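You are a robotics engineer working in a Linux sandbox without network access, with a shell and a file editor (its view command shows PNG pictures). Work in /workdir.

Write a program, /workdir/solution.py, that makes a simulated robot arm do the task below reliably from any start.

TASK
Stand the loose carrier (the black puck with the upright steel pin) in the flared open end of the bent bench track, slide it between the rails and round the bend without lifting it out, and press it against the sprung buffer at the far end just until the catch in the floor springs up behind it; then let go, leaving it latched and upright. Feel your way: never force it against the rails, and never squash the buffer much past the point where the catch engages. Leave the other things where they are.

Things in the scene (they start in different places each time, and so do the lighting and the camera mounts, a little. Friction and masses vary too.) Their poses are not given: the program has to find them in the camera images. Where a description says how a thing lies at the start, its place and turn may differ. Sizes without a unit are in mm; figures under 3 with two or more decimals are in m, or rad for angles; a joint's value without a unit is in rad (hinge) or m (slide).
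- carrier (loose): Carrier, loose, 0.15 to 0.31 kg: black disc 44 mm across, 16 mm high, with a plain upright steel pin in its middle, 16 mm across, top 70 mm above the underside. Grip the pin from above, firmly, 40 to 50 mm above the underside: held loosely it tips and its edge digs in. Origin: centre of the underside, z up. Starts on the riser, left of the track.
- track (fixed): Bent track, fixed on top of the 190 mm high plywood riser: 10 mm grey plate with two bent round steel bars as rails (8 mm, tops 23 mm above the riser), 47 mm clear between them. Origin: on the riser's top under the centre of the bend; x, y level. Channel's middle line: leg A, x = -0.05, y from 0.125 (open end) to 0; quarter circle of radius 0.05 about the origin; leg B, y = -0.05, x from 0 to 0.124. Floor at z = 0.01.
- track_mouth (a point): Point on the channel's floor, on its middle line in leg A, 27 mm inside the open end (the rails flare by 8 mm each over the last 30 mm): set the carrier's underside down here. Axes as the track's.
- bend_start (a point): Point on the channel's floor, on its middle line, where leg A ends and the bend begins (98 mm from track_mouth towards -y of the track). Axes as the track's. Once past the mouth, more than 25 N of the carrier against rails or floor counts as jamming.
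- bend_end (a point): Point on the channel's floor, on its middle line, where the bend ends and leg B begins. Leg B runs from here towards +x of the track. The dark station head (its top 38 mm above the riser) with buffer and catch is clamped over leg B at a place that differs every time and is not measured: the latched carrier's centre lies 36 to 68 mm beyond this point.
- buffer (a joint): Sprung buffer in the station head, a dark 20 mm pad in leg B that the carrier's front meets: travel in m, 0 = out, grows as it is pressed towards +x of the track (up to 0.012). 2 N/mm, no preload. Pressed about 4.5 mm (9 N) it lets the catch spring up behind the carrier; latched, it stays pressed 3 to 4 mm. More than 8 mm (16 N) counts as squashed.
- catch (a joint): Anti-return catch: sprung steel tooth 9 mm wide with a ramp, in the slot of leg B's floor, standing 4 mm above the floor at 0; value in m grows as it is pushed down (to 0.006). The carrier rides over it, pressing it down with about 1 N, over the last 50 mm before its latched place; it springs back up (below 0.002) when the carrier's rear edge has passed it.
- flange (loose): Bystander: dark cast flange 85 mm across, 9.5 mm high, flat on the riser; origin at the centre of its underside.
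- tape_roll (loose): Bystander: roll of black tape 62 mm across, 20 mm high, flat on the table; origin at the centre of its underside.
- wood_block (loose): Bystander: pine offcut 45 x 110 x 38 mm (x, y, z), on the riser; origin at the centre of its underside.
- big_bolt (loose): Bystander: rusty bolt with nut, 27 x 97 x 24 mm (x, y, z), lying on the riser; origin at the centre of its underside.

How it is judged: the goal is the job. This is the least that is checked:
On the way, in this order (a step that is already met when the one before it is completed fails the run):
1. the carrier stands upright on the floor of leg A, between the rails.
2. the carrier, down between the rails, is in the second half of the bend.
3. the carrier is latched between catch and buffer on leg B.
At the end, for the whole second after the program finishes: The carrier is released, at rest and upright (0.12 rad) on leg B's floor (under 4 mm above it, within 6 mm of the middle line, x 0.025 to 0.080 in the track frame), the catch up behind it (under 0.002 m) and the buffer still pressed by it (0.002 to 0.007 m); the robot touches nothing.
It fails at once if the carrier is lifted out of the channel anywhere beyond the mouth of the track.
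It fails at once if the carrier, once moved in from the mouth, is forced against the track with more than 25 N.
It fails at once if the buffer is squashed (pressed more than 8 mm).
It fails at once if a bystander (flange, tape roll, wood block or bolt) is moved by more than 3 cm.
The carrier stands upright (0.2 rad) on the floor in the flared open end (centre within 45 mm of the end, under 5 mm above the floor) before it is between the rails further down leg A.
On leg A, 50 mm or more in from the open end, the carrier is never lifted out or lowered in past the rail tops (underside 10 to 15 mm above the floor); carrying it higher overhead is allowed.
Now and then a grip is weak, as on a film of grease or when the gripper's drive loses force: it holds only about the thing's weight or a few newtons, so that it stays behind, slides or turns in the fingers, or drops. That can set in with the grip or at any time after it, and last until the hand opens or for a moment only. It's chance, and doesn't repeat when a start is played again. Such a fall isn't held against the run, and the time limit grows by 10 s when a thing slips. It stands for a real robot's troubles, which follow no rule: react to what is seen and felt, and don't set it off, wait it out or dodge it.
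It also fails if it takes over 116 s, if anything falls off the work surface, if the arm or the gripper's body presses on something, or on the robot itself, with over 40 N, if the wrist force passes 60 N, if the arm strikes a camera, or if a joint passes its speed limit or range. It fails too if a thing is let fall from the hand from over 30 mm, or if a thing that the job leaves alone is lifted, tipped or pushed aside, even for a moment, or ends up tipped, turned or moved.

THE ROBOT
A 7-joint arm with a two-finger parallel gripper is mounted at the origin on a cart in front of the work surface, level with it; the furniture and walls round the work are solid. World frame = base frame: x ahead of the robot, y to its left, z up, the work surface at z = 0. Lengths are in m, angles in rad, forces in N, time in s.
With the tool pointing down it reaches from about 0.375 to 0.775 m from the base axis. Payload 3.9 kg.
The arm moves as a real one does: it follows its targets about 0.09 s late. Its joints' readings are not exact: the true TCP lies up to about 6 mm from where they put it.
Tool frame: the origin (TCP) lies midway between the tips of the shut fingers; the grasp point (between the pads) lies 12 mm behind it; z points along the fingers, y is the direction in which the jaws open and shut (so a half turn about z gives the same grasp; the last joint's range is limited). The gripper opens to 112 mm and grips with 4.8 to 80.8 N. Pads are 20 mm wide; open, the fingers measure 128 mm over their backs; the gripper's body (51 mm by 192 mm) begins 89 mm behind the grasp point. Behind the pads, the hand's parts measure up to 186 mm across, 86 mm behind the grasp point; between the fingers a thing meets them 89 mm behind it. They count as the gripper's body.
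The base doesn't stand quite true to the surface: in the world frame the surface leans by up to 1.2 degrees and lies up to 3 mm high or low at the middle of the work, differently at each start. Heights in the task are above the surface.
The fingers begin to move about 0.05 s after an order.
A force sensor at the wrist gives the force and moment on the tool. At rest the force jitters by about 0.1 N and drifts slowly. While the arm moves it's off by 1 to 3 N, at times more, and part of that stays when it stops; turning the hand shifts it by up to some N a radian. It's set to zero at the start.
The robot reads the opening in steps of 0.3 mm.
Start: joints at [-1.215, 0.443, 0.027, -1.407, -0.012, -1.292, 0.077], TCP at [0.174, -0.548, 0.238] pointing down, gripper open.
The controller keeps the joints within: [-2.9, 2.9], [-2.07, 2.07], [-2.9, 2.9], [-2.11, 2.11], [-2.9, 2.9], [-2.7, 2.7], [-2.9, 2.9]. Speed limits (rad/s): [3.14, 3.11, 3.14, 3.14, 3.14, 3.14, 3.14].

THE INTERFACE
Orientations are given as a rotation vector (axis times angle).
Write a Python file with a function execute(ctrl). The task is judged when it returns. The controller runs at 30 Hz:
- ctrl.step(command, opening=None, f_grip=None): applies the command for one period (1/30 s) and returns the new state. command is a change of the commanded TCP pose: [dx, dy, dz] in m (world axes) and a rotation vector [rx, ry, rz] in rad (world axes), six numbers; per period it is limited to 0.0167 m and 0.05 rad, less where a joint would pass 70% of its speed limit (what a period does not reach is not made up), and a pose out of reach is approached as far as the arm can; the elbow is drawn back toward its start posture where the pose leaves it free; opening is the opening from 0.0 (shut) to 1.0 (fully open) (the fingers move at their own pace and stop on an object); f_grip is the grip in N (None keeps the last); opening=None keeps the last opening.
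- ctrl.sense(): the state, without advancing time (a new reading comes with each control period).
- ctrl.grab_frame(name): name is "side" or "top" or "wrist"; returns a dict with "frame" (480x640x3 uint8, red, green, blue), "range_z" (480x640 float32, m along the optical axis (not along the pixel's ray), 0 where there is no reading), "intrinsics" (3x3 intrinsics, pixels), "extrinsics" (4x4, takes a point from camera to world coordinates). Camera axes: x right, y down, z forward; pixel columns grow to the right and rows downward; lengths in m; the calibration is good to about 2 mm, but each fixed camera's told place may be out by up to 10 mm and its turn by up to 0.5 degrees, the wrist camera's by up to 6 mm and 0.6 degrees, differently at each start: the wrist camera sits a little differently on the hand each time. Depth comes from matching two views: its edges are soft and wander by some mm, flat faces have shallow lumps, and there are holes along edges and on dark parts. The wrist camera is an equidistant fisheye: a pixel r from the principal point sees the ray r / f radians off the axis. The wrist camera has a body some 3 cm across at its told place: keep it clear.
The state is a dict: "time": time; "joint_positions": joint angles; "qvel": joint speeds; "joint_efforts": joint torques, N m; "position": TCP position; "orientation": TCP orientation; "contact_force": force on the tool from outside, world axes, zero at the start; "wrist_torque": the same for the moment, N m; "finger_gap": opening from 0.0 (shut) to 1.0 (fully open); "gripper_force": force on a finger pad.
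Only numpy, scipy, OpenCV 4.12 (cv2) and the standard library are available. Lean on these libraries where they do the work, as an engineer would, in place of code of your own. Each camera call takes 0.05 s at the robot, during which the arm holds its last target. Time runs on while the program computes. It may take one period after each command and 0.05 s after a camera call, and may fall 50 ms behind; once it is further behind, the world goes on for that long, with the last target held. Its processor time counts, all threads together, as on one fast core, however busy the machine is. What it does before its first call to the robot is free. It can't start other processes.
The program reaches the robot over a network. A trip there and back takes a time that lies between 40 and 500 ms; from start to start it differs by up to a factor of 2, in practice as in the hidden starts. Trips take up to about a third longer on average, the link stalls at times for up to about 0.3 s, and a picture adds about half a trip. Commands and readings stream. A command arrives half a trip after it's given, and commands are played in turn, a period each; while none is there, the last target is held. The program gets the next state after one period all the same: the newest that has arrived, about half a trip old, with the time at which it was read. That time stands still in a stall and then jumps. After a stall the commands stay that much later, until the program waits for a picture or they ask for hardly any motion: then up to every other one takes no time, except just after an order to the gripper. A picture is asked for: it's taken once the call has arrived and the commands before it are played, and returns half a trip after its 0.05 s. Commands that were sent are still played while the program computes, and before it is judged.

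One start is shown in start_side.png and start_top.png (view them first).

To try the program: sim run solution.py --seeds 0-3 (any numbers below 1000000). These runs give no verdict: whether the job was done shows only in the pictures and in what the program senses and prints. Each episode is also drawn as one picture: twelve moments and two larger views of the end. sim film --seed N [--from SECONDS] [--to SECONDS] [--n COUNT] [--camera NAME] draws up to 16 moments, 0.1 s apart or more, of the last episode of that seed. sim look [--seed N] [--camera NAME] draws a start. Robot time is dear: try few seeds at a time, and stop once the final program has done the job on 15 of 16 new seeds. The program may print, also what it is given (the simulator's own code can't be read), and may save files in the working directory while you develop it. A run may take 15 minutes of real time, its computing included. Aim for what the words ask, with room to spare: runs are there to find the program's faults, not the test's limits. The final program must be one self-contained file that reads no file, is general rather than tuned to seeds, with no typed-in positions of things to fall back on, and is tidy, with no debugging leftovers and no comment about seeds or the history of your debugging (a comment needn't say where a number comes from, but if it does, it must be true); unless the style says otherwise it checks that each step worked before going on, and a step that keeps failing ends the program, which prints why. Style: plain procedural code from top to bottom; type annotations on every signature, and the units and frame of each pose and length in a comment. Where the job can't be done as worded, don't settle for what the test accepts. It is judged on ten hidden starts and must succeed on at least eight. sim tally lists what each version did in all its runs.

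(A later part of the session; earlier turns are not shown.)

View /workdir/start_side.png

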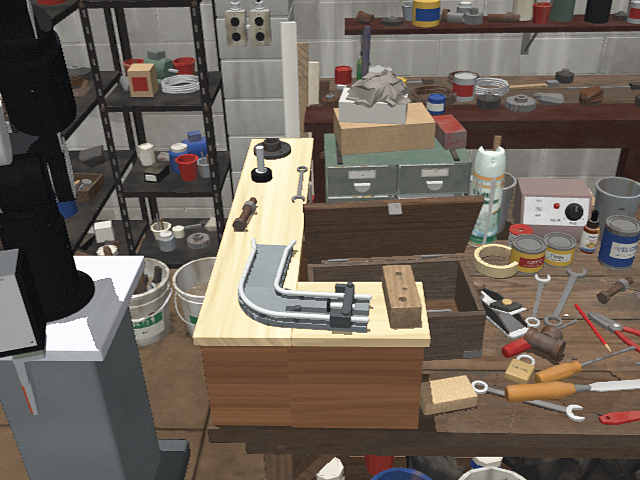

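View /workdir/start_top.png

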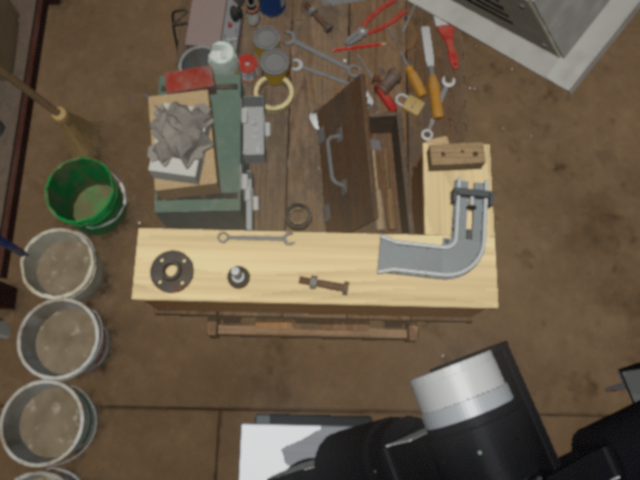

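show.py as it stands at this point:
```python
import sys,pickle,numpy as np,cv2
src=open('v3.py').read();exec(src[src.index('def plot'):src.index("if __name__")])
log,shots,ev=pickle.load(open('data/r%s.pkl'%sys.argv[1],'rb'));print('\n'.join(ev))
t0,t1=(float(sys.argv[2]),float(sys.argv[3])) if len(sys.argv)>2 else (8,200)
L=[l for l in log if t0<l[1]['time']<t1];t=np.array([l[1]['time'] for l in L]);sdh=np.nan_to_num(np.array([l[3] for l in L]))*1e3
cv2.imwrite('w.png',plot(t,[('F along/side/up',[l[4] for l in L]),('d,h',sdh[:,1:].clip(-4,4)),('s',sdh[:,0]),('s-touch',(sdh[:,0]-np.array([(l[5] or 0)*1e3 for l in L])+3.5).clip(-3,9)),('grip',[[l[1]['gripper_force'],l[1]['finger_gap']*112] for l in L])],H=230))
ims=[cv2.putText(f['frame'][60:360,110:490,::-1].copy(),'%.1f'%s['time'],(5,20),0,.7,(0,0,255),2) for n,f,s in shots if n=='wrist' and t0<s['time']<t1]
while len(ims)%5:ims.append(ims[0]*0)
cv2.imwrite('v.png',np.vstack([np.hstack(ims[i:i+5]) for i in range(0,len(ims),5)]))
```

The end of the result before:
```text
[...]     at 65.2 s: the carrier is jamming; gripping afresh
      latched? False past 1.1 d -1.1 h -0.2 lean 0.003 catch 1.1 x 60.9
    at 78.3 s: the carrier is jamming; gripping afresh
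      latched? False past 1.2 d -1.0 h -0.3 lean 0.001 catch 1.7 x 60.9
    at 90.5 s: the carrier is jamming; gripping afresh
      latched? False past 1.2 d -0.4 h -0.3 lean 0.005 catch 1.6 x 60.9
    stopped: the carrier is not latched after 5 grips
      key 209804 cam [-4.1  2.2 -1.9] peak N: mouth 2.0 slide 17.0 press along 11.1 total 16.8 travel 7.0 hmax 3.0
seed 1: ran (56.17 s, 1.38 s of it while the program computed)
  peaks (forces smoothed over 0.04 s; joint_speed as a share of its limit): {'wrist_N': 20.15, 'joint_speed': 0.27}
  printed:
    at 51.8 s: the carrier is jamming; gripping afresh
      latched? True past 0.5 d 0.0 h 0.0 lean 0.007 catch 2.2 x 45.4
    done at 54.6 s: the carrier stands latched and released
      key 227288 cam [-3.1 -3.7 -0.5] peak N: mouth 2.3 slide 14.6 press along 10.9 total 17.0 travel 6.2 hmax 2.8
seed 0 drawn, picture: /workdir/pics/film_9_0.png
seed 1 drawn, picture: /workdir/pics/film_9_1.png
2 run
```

```bash
cd /workdir; python3 show.py 209804 14 70
```

View /workdir/w.png

```bash
cd /workdir; python3 show.py 227288 14 70; cp w.png w2.png
```

View /workdir/w2.png

```text
t10.9 held [ 0.2 -0.  33.7] lean 0.001 sdh [-347.7   54.6   30.4]
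t14.3 held [-0.7 -0.2 33.4] lean 0.005 sdh [-98.6  -1.6  29.3]
t25.1 held [ 0.5  0.3 34. ] lean 0.010 sdh [-89.    1.1  -0.7]
t32.3 held [-0.2 -1.1 33.9] lean 0.012 sdh [-82.6  -2.   -0.7]
t36.1 held [ 0.1  0.1 34. ] lean 0.005 sdh [-48.7   1.6  -0.2]
t41.4 held [ 0.3 -0.4 34. ] lean 0.004 sdh [-0.7 -0.7 -0.2]
t46.0 held [ 0.1  0.  34. ] lean 0.004 sdh [39.   0.2 -0.2]
t50.4 held [ 0.5 -0.3 34. ] lean 0.006 sdh [78.9  0.4  0.3]
t55.1 held [ 1.1 -0.3 34. ] lean 0.010 sdh [123.4   0.5   2.4]
t71.1 held [ 0.7  0.1 34.2] lean 0.010 sdh [140.1   0.2  -0.9]
t84.2 held [ 0.3  0.3 34. ] lean 0.008 sdh [ 1.4e+02 -1.0e-01 -9.0e-01]
```

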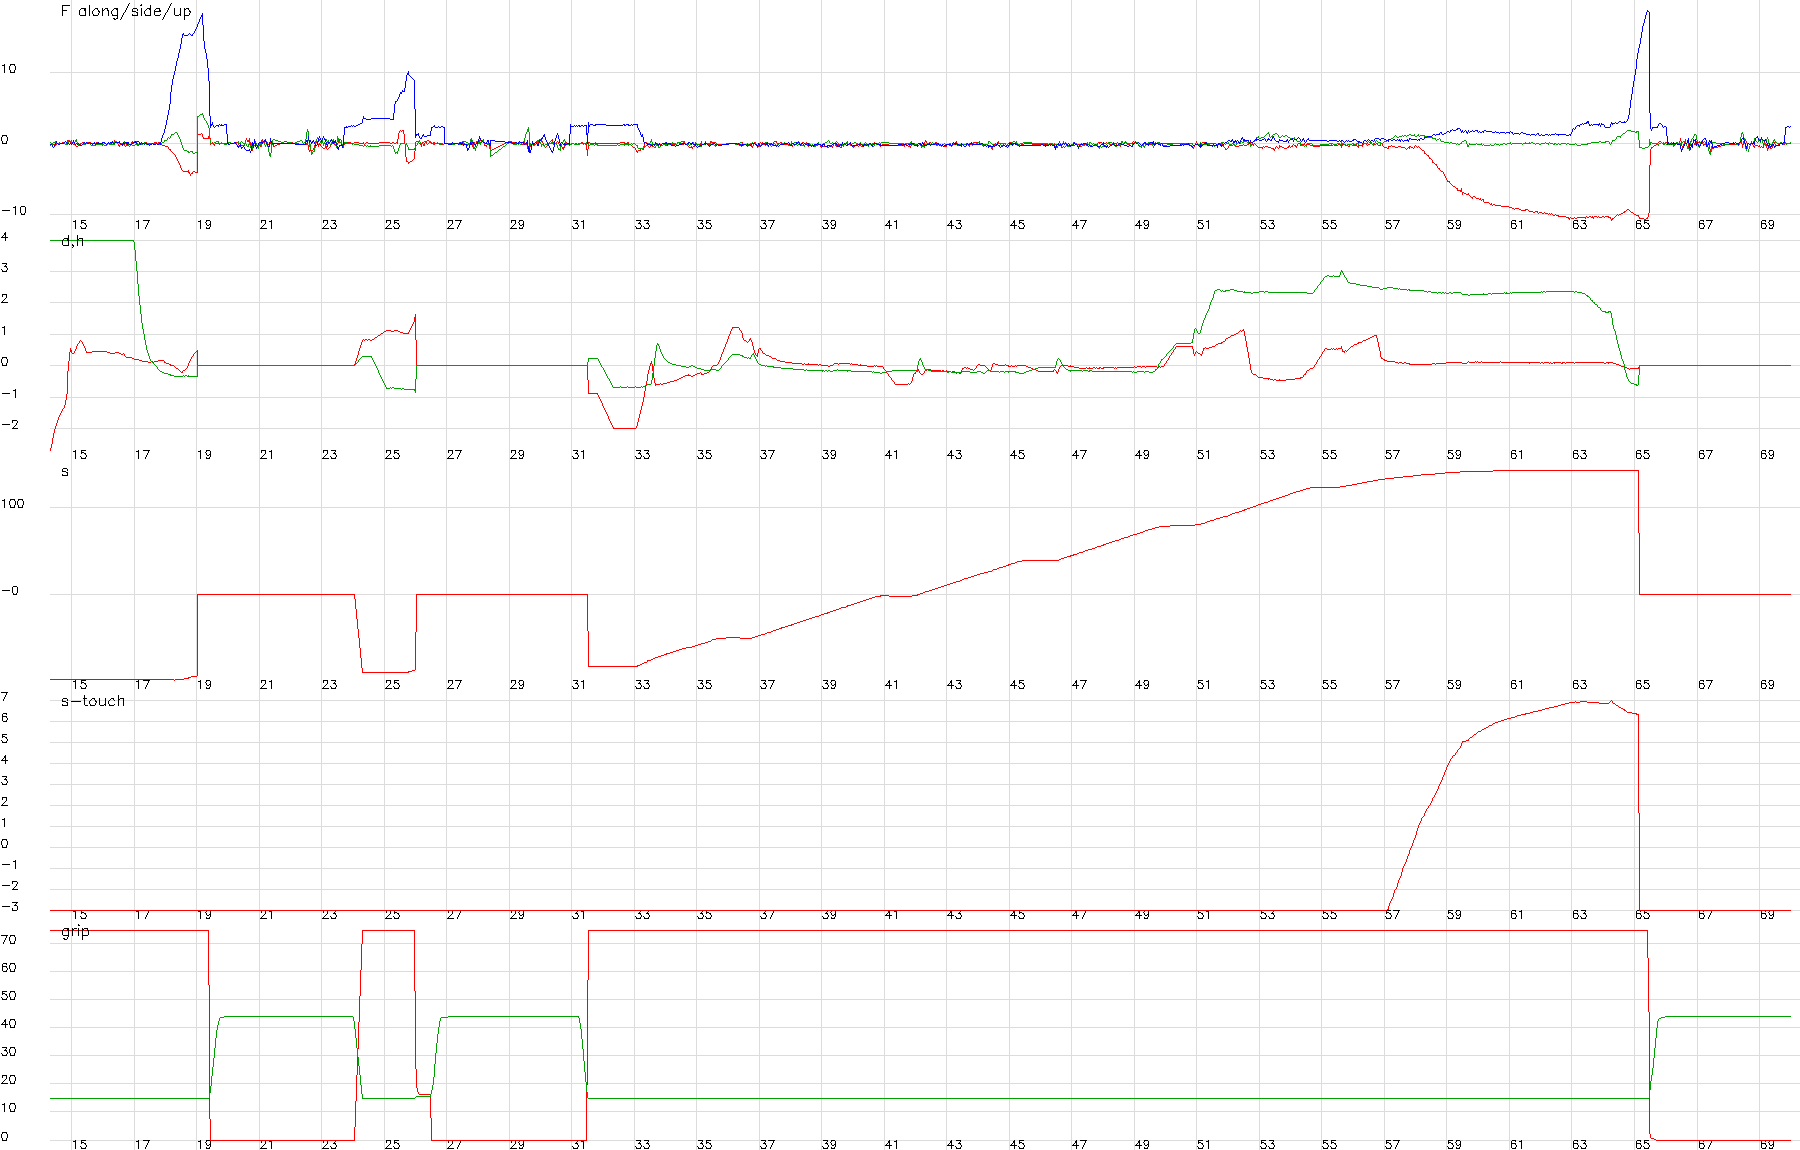

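```text
t10.7 held [-0.  -0.  33.4] lean 0.005 sdh [-346.2  -30.3   30.8]
t14.6 held [-0.9  0.2 33.2] lean 0.014 sdh [-98.6   0.2  30.4]
t23.8 held [-0.4 -0.3 33.1] lean 0.008 sdh [-49.9  -0.7   0.1]
t29.2 held [ 0.  -0.1 33.1] lean 0.002 sdh [0.8 0.1 0.2]
t33.6 held [-0.8 -0.  33.2] lean 0.011 sdh [38.8 -0.6  0.1]
t38.0 held [-0.7  0.1 33.1] lean 0.012 sdh [78.2  0.4  2.5]
t41.7 held [-0.7  0.2 33.2] lean 0.008 sdh [108.1  -0.    2.4]
```

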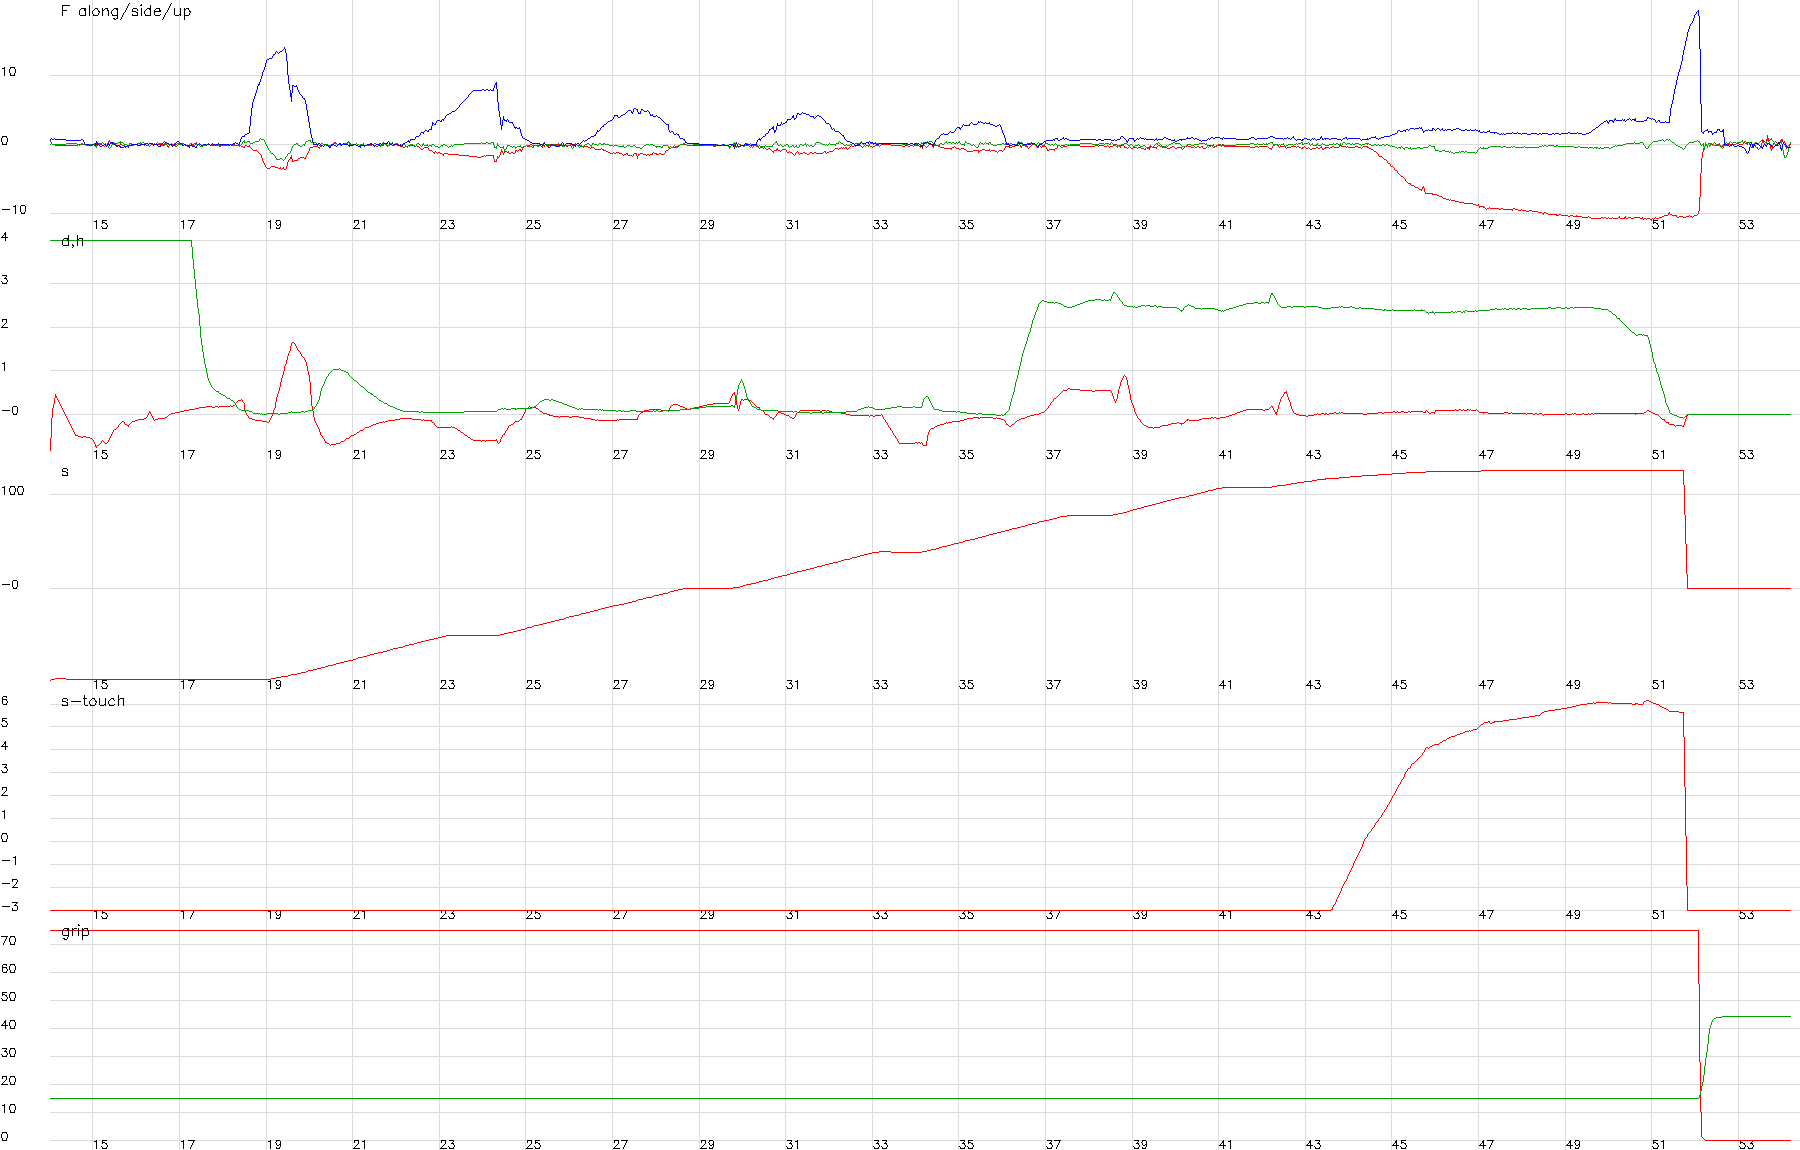

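```bash
cd /workdir; cat > zz.py <<'E'
import sys,pickle,numpy as np
log,shots,ev=pickle.load(open('data/r%s.pkl'%sys.argv[1],'rb'));t0,t1=float(sys.argv[2]),float(sys.argv[3])
np.set_printoptions(suppress=True,precision=2,linewidth=200)
for l in [l for l in log if t0<l[1]['time']<t1][::4]:print('%.2f'%l[1]['time'],l[0][:6],'cmd',l[2]*1e3,'pos',l[1]['position']*1e3,'sdh',np.array(l[3])*1e3,'F',l[4])
E
python3 zz.py 227288 14.6 21; echo; python3 zz.py 227288 49.3 52.4
```

```text
14.61 stand_ cmd [ 436.11 -146.21  268.54] pos [ 436.08 -146.55  269.15] sdh [-98.23  -0.49  30.48] F [-0.05  0.14  0.69]
14.82 stand_ cmd [ 436.11 -146.21  268.54] pos [ 436.11 -146.6   269.18] sdh [-98.16  -0.51  30.5 ] F [0.09 0.04 0.03]
14.95 stand_ cmd [ 436.02 -146.25  266.27] pos [ 436.15 -146.58  269.18] sdh [-98.18  -0.55  30.5 ] F [ 0.04  0.08 -0.05]
15.09 stand_ cmd [ 435.81 -146.34  260.79] pos [ 436.34 -146.51  269.11] sdh [-98.23  -0.75  30.44] F [ 0.25 -0.44  0.46]
15.22 stand_ cmd [ 435.6  -146.44  255.31] pos [ 436.2  -146.52  268.21] sdh [-98.24  -0.6   29.54] F [-0.07  0.27 -0.05]
15.35 stand_ cmd [ 435.51 -146.47  253.04] pos [ 436.13 -146.69  265.36] sdh [-98.06  -0.61  26.69] F [ 0.31 -0.3   0.2 ]
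15.45 stand_ cmd [ 435.51 -146.47  253.04] pos [ 435.87 -146.75  262.04] sdh [-98.02  -0.43  23.37] F [0.08 0.29 0.2 ]
15.62 stand_ cmd [ 435.51 -146.47  253.04] pos [ 435.56 -146.83  257.13] sdh [-97.97  -0.21  18.45] F [ 0.04  0.43 -0.29]
15.76 stand_ cmd [ 435.51 -146.47  253.04] pos [ 435.62 -146.68  255.14] sdh [-98.16  -0.22  16.46] F [-0.24  0.07 -0.31]
15.88 stand_ cmd [ 435.51 -146.47  253.03] pos [ 435.66 -146.86  254.45] sdh [-97.97  -0.2   15.77] F [ 0.16  0.15 -0.04]
16.02 stand_ cmd [ 435.51 -146.48  252.66] pos [ 435.64 -146.84  253.95] sdh [-98.    -0.14  15.27] F [-0.05  0.23  0.03]
16.13 stand_ cmd [ 435.49 -146.49  251.83] pos [ 435.61 -146.84  253.79] sdh [-98.01  -0.1   15.11] F [-0.01  0.33  0.01]
16.27 stand_ cmd [ 435.46 -146.5   250.59] pos [ 435.52 -146.81  253.56] sdh [-98.05   0.    14.88] F [-0.08  0.08  0.1 ]
16.42 stand_ cmd [ 435.43 -146.52  249.03] pos [ 435.65 -146.85  253.02] sdh [-98.    -0.14  14.34] F [-0.02  0.13  0.03]
16.56 stand_ cmd [ 435.39 -146.54  247.24] pos [ 435.57 -146.87  252.13] sdh [-97.99  -0.08  13.45] F [ 0.04  0.14 -0.23]
16.68 stand_ cmd [ 435.34 -146.57  245.37] pos [ 435.55 -146.88  250.99] sdh [-97.99  -0.07  12.31] F [0.04 0.15 0.28]
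16.81 stand_ cmd [ 435.3  -146.59  243.52] pos [ 435.47 -146.89  249.05] sdh [-98.     0.02  10.37] F [-0.15  0.13  0.03]
16.96 stand_ cmd [ 435.27 -146.61  241.84] pos [ 435.43 -146.91  246.98] sdh [-97.99   0.05   8.3 ] F [ 0.13 -0.09  0.43]
17.07 stand_ cmd [ 435.23 -146.62  240.42] pos [ 435.39 -146.92  245.38] sdh [-97.98   0.08   6.7 ] F [ 0.14  0.12 -0.17]
17.23 stand_ cmd [ 435.21 -146.64  239.38] pos [ 435.34 -146.94  243.38] sdh [-97.97   0.11   4.7 ] F [-0.14  0.05 -0.33]
17.31 stand_ cmd [ 435.2  -146.64  238.77] pos [ 435.32 -146.95  242.36] sdh [-97.96   0.13   3.68] F [ 0.07 -0.12 -0.2 ]
17.49 stand_ cmd [ 435.19 -146.65  238.63] pos [ 435.28 -146.97  240.54] sdh [-97.96   0.16   1.86] F [ 0.11 -0.18 -0.01]
17.62 stand_ cmd [ 435.19 -146.65  238.63] pos [ 435.26 -146.99  239.73] sdh [-97.94   0.18   1.04] F [-0.11  0.08 -0.05]
17.75 stand_ cmd [ 435.19 -146.65  238.63] pos [ 435.26 -146.99  239.31] sdh [-97.94   0.17   0.63] F [ 0.01 -0.05  0.14]
17.86 stand_ cmd [ 435.19 -146.65  238.63] pos [ 435.26 -147.    239.21] sdh [-97.93   0.18   0.53] F [-0.13 -0.12  0.11]
18.02 stand_ cmd [ 435.2  -146.65  238.55] pos [ 435.26 -147.    239.11] sdh [-97.94   0.18   0.43] F [-0.1  -0.05  0.  ]
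18.15 stand_ cmd [ 435.22 -146.64  238.4 ] pos [ 435.25 -147.    239.05] sdh [-97.94   0.19   0.36] F [-0.09 -0.01 -0.03]
18.28 stand_ cmd [ 435.25 -146.64  238.24] pos [ 435.22 -146.99  238.95] sdh [-97.95   0.23   0.26] F [-0.08 -0.05  0.31]
18.39 stand_ cmd [ 435.28 -146.64  238.08] pos [ 435.13 -146.93  238.79] sdh [-98.02   0.32   0.11] F [-0.02 -0.18  0.26]
18.53 slide_ cmd [ 435.3  -146.64  237.93] pos [ 435.39 -147.05  238.77] sdh [-97.87   0.06   0.09] F [-0.16  0.36  1.52]
18.68 slide_ cmd [ 435.32 -147.08  237.94] pos [ 435.55 -147.07  238.72] sdh [-97.84  -0.11   0.04] F [-0.65  0.23  5.8 ]
18.82 slide_ cmd [ 435.4  -148.24  238.03] pos [ 435.58 -147.04  238.7 ] sdh [-97.86  -0.14   0.02] F [-1.08  0.5   8.67]
18.93 slide_ cmd [ 435.5  -149.83  238.16] pos [ 435.59 -147.08  238.69] sdh [-97.83  -0.15   0.01] F [-2.27  0.8  10.35]
19.07 slide_ cmd [ 435.59 -151.15  238.32] pos [ 435.62 -147.4   238.7 ] sdh [-97.51  -0.16   0.02] F [-3.37 -0.78 12.53]
19.21 slide_ cmd [ 435.71 -152.28  238.51] pos [ 435.34 -148.4   238.71] sdh [-96.54   0.2    0.02] F [-3.33 -1.72 13.15]
19.36 slide_ cmd [ 435.91 -153.39  238.7 ] pos [ 434.86 -149.85  238.72] sdh [-95.13   0.8    0.02] F [-3.53 -2.   13.55]
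19.47 slide_ cmd [ 436.16 -154.47  238.9 ] pos [ 434.54 -150.8   238.73] sdh [-94.22   1.2    0.03] F [-3.45 -1.7  13.12]
19.62 slide_ cmd [ 436.45 -155.66  239.02] pos [ 434.2  -152.24  238.76] sdh [-92.81   1.66   0.05] F [-2.46 -0.31  8.6 ]
19.76 slide_ cmd [ 436.74 -157.06  239.13] pos [ 434.51 -153.65  238.77] sdh [-91.37   1.46   0.06] F [-2.03 -0.09  7.8 ]
19.88 slide_ cmd [ 437.01 -158.48  239.23] pos [ 434.77 -154.78  238.78] sdh [-90.22   1.28   0.06] F [-1.92 -0.07  6.63]
20.02 slide_ cmd [ 437.24 -159.95  239.29] pos [ 435.56 -156.57  238.82] sdh [-88.35   0.64   0.1 ] F [-0.35  0.68  1.98]
20.15 slide_ cmd [ 437.39 -161.54  239.27] pos [ 436.52 -157.9   238.89] sdh [-86.96  -0.19   0.18] F [-0.17  0.28  0.03]
20.26 slide_ cmd [ 437.49 -163.14  239.23] pos [ 436.89 -159.2   239.2 ] sdh [-85.63  -0.43   0.48] F [-0.24 -0.08 -0.01]
20.38 slide_ cmd [ 437.57 -164.74  239.15] pos [ 437.21 -160.6   239.54] sdh [-84.21  -0.63   0.81] F [0.11 0.01 0.02]
20.55 slide_ cmd [ 437.64 -166.34  239.04] pos [ 437.46 -162.72  239.75] sdh [-82.07  -0.69   1.02] F [0.04 0.03 0.04]
20.69 slide_ cmd [ 437.7  -167.94  238.91] pos [ 437.57 -164.44  239.78] sdh [-80.34  -0.65   1.05] F [0.14 0.06 0.19]
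20.82 slide_ cmd [ 437.76 -169.54  238.79] pos [ 437.63 -165.97  239.73] sdh [-78.82  -0.59   0.99] F [0.18 0.13 0.09]
20.93 slide_ cmd [ 437.83 -171.14  238.67] pos [ 437.68 -167.37  239.64] sdh [-77.42  -0.52   0.89] F [ 0.23  0.03 -0.09]

49.31 press_ cmd [ 549.91 -286.05  240.42] pos [ 546.14 -287.37  240.51] sdh [126.36   0.01   2.45] F [-10.4   -0.3    1.62]
49.49 press_ cmd [ 549.91 -286.04  240.1 ] pos [ 546.21 -287.37  240.51] sdh [126.42   0.01   2.45] F [-10.49  -0.42   1.61]
49.62 press_ cmd [ 549.9  -286.03  239.75] pos [ 546.26 -287.38  240.52] sdh [126.47   0.03   2.45] F [-10.66  -0.4    1.91]
49.73 press_ cmd [ 549.9  -286.02  239.38] pos [ 546.28 -287.37  240.49] sdh [126.49   0.02   2.43] F [-10.65  -0.43   2.45]
49.88 press_ cmd [ 549.9  -286.01  238.98] pos [ 546.27 -287.38  240.47] sdh [126.48   0.03   2.41] F [-10.63  -0.48   3.22]
50.02 press_ cmd [ 549.89 -285.99  238.56] pos [ 546.27 -287.39  240.43] sdh [126.48   0.03   2.37] F [-10.67  -0.54   3.5 ]
50.16 press_ cmd [ 549.89 -285.98  238.11] pos [ 546.27 -287.39  240.33] sdh [126.47   0.03   2.27] F [-10.66  -0.14   3.87]
50.28 press_ cmd [ 549.89 -285.98  237.65] pos [ 546.26 -287.38  240.22] sdh [126.46   0.02   2.16] F [-10.62  -0.03   3.53]
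50.39 press_ cmd [ 549.64 -286.    237.39] pos [ 546.25 -287.39  240.1 ] sdh [126.45   0.02   2.04] F [-10.38   0.1    3.42]
50.56 press_ cmd [ 549.3  -286.03  237.22] pos [ 546.24 -287.41  239.94] sdh [126.43   0.03   1.88] F [-10.67   0.13   3.64]
50.66 press_ cmd [ 548.97 -286.06  237.06] pos [ 546.25 -287.39  239.88] sdh [126.43   0.02   1.82] F [-10.55   0.22   3.37]
50.82 press_ cmd [ 548.64 -286.09  236.9 ] pos [ 546.25 -287.39  239.89] sdh [126.44   0.02   1.83] F [-10.83   0.12   3.44]
50.94 press_ cmd [ 548.3  -286.11  236.74] pos [ 546.36 -287.44  239.74] sdh [126.56   0.08   1.68] F [-10.62  -0.11   3.75]
51.08 press_ cmd [ 547.97 -286.14  236.63] pos [ 546.25 -287.38  239.2 ] sdh [126.45   0.01   1.14] F [-10.53   0.53   3.46]
51.21 press_ cmd [ 547.64 -286.18  236.56] pos [ 546.12 -287.32  238.77] sdh [126.33  -0.06   0.71] F [-10.44   0.61   3.19]
51.35 press_ cmd [ 547.31 -286.24  236.54] pos [ 545.98 -287.23  238.3 ] sdh [126.19  -0.17   0.24] F [-10.16   0.82   3.25]
51.47 press_ cmd [ 546.98 -286.31  236.56] pos [ 545.9  -287.18  238.07] sdh [126.11  -0.23   0.01] F [-10.22   0.32   6.06]
51.60 press_ cmd [ 546.65 -286.37  236.67] pos [ 545.87 -287.16  238.02] sdh [126.09  -0.26  -0.04] F [-10.45  -0.17   9.68]
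51.71 press_ cmd [ 546.32 -286.41  236.84] pos [ 545.84 -287.15  237.99] sdh [126.06  -0.26  -0.07] F [-10.41  -0.47  12.5 ]
51.88 let_go cmd [ 546.16 -286.43  236.93] pos [ 545.82 -287.12  237.96] sdh [nan nan nan] F [-10.26   0.33  16.81]
52.02 let_go cmd [ 546.16 -286.43  236.93] pos [ 545.78 -287.1   237.92] sdh [nan nan nan] F [-10.24   0.45  18.9 ]
52.16 let_go cmd [ 546.16 -286.43  236.93] pos [ 546.69 -287.22  237.29] sdh [nan nan nan] F [-2.34 -0.13  1.98]
52.28 let_go cmd [ 546.16 -286.43  236.93] pos [ 548.18 -287.75  236.41] sdh [nan nan nan] F [-0.19 -0.44  2.23]
```

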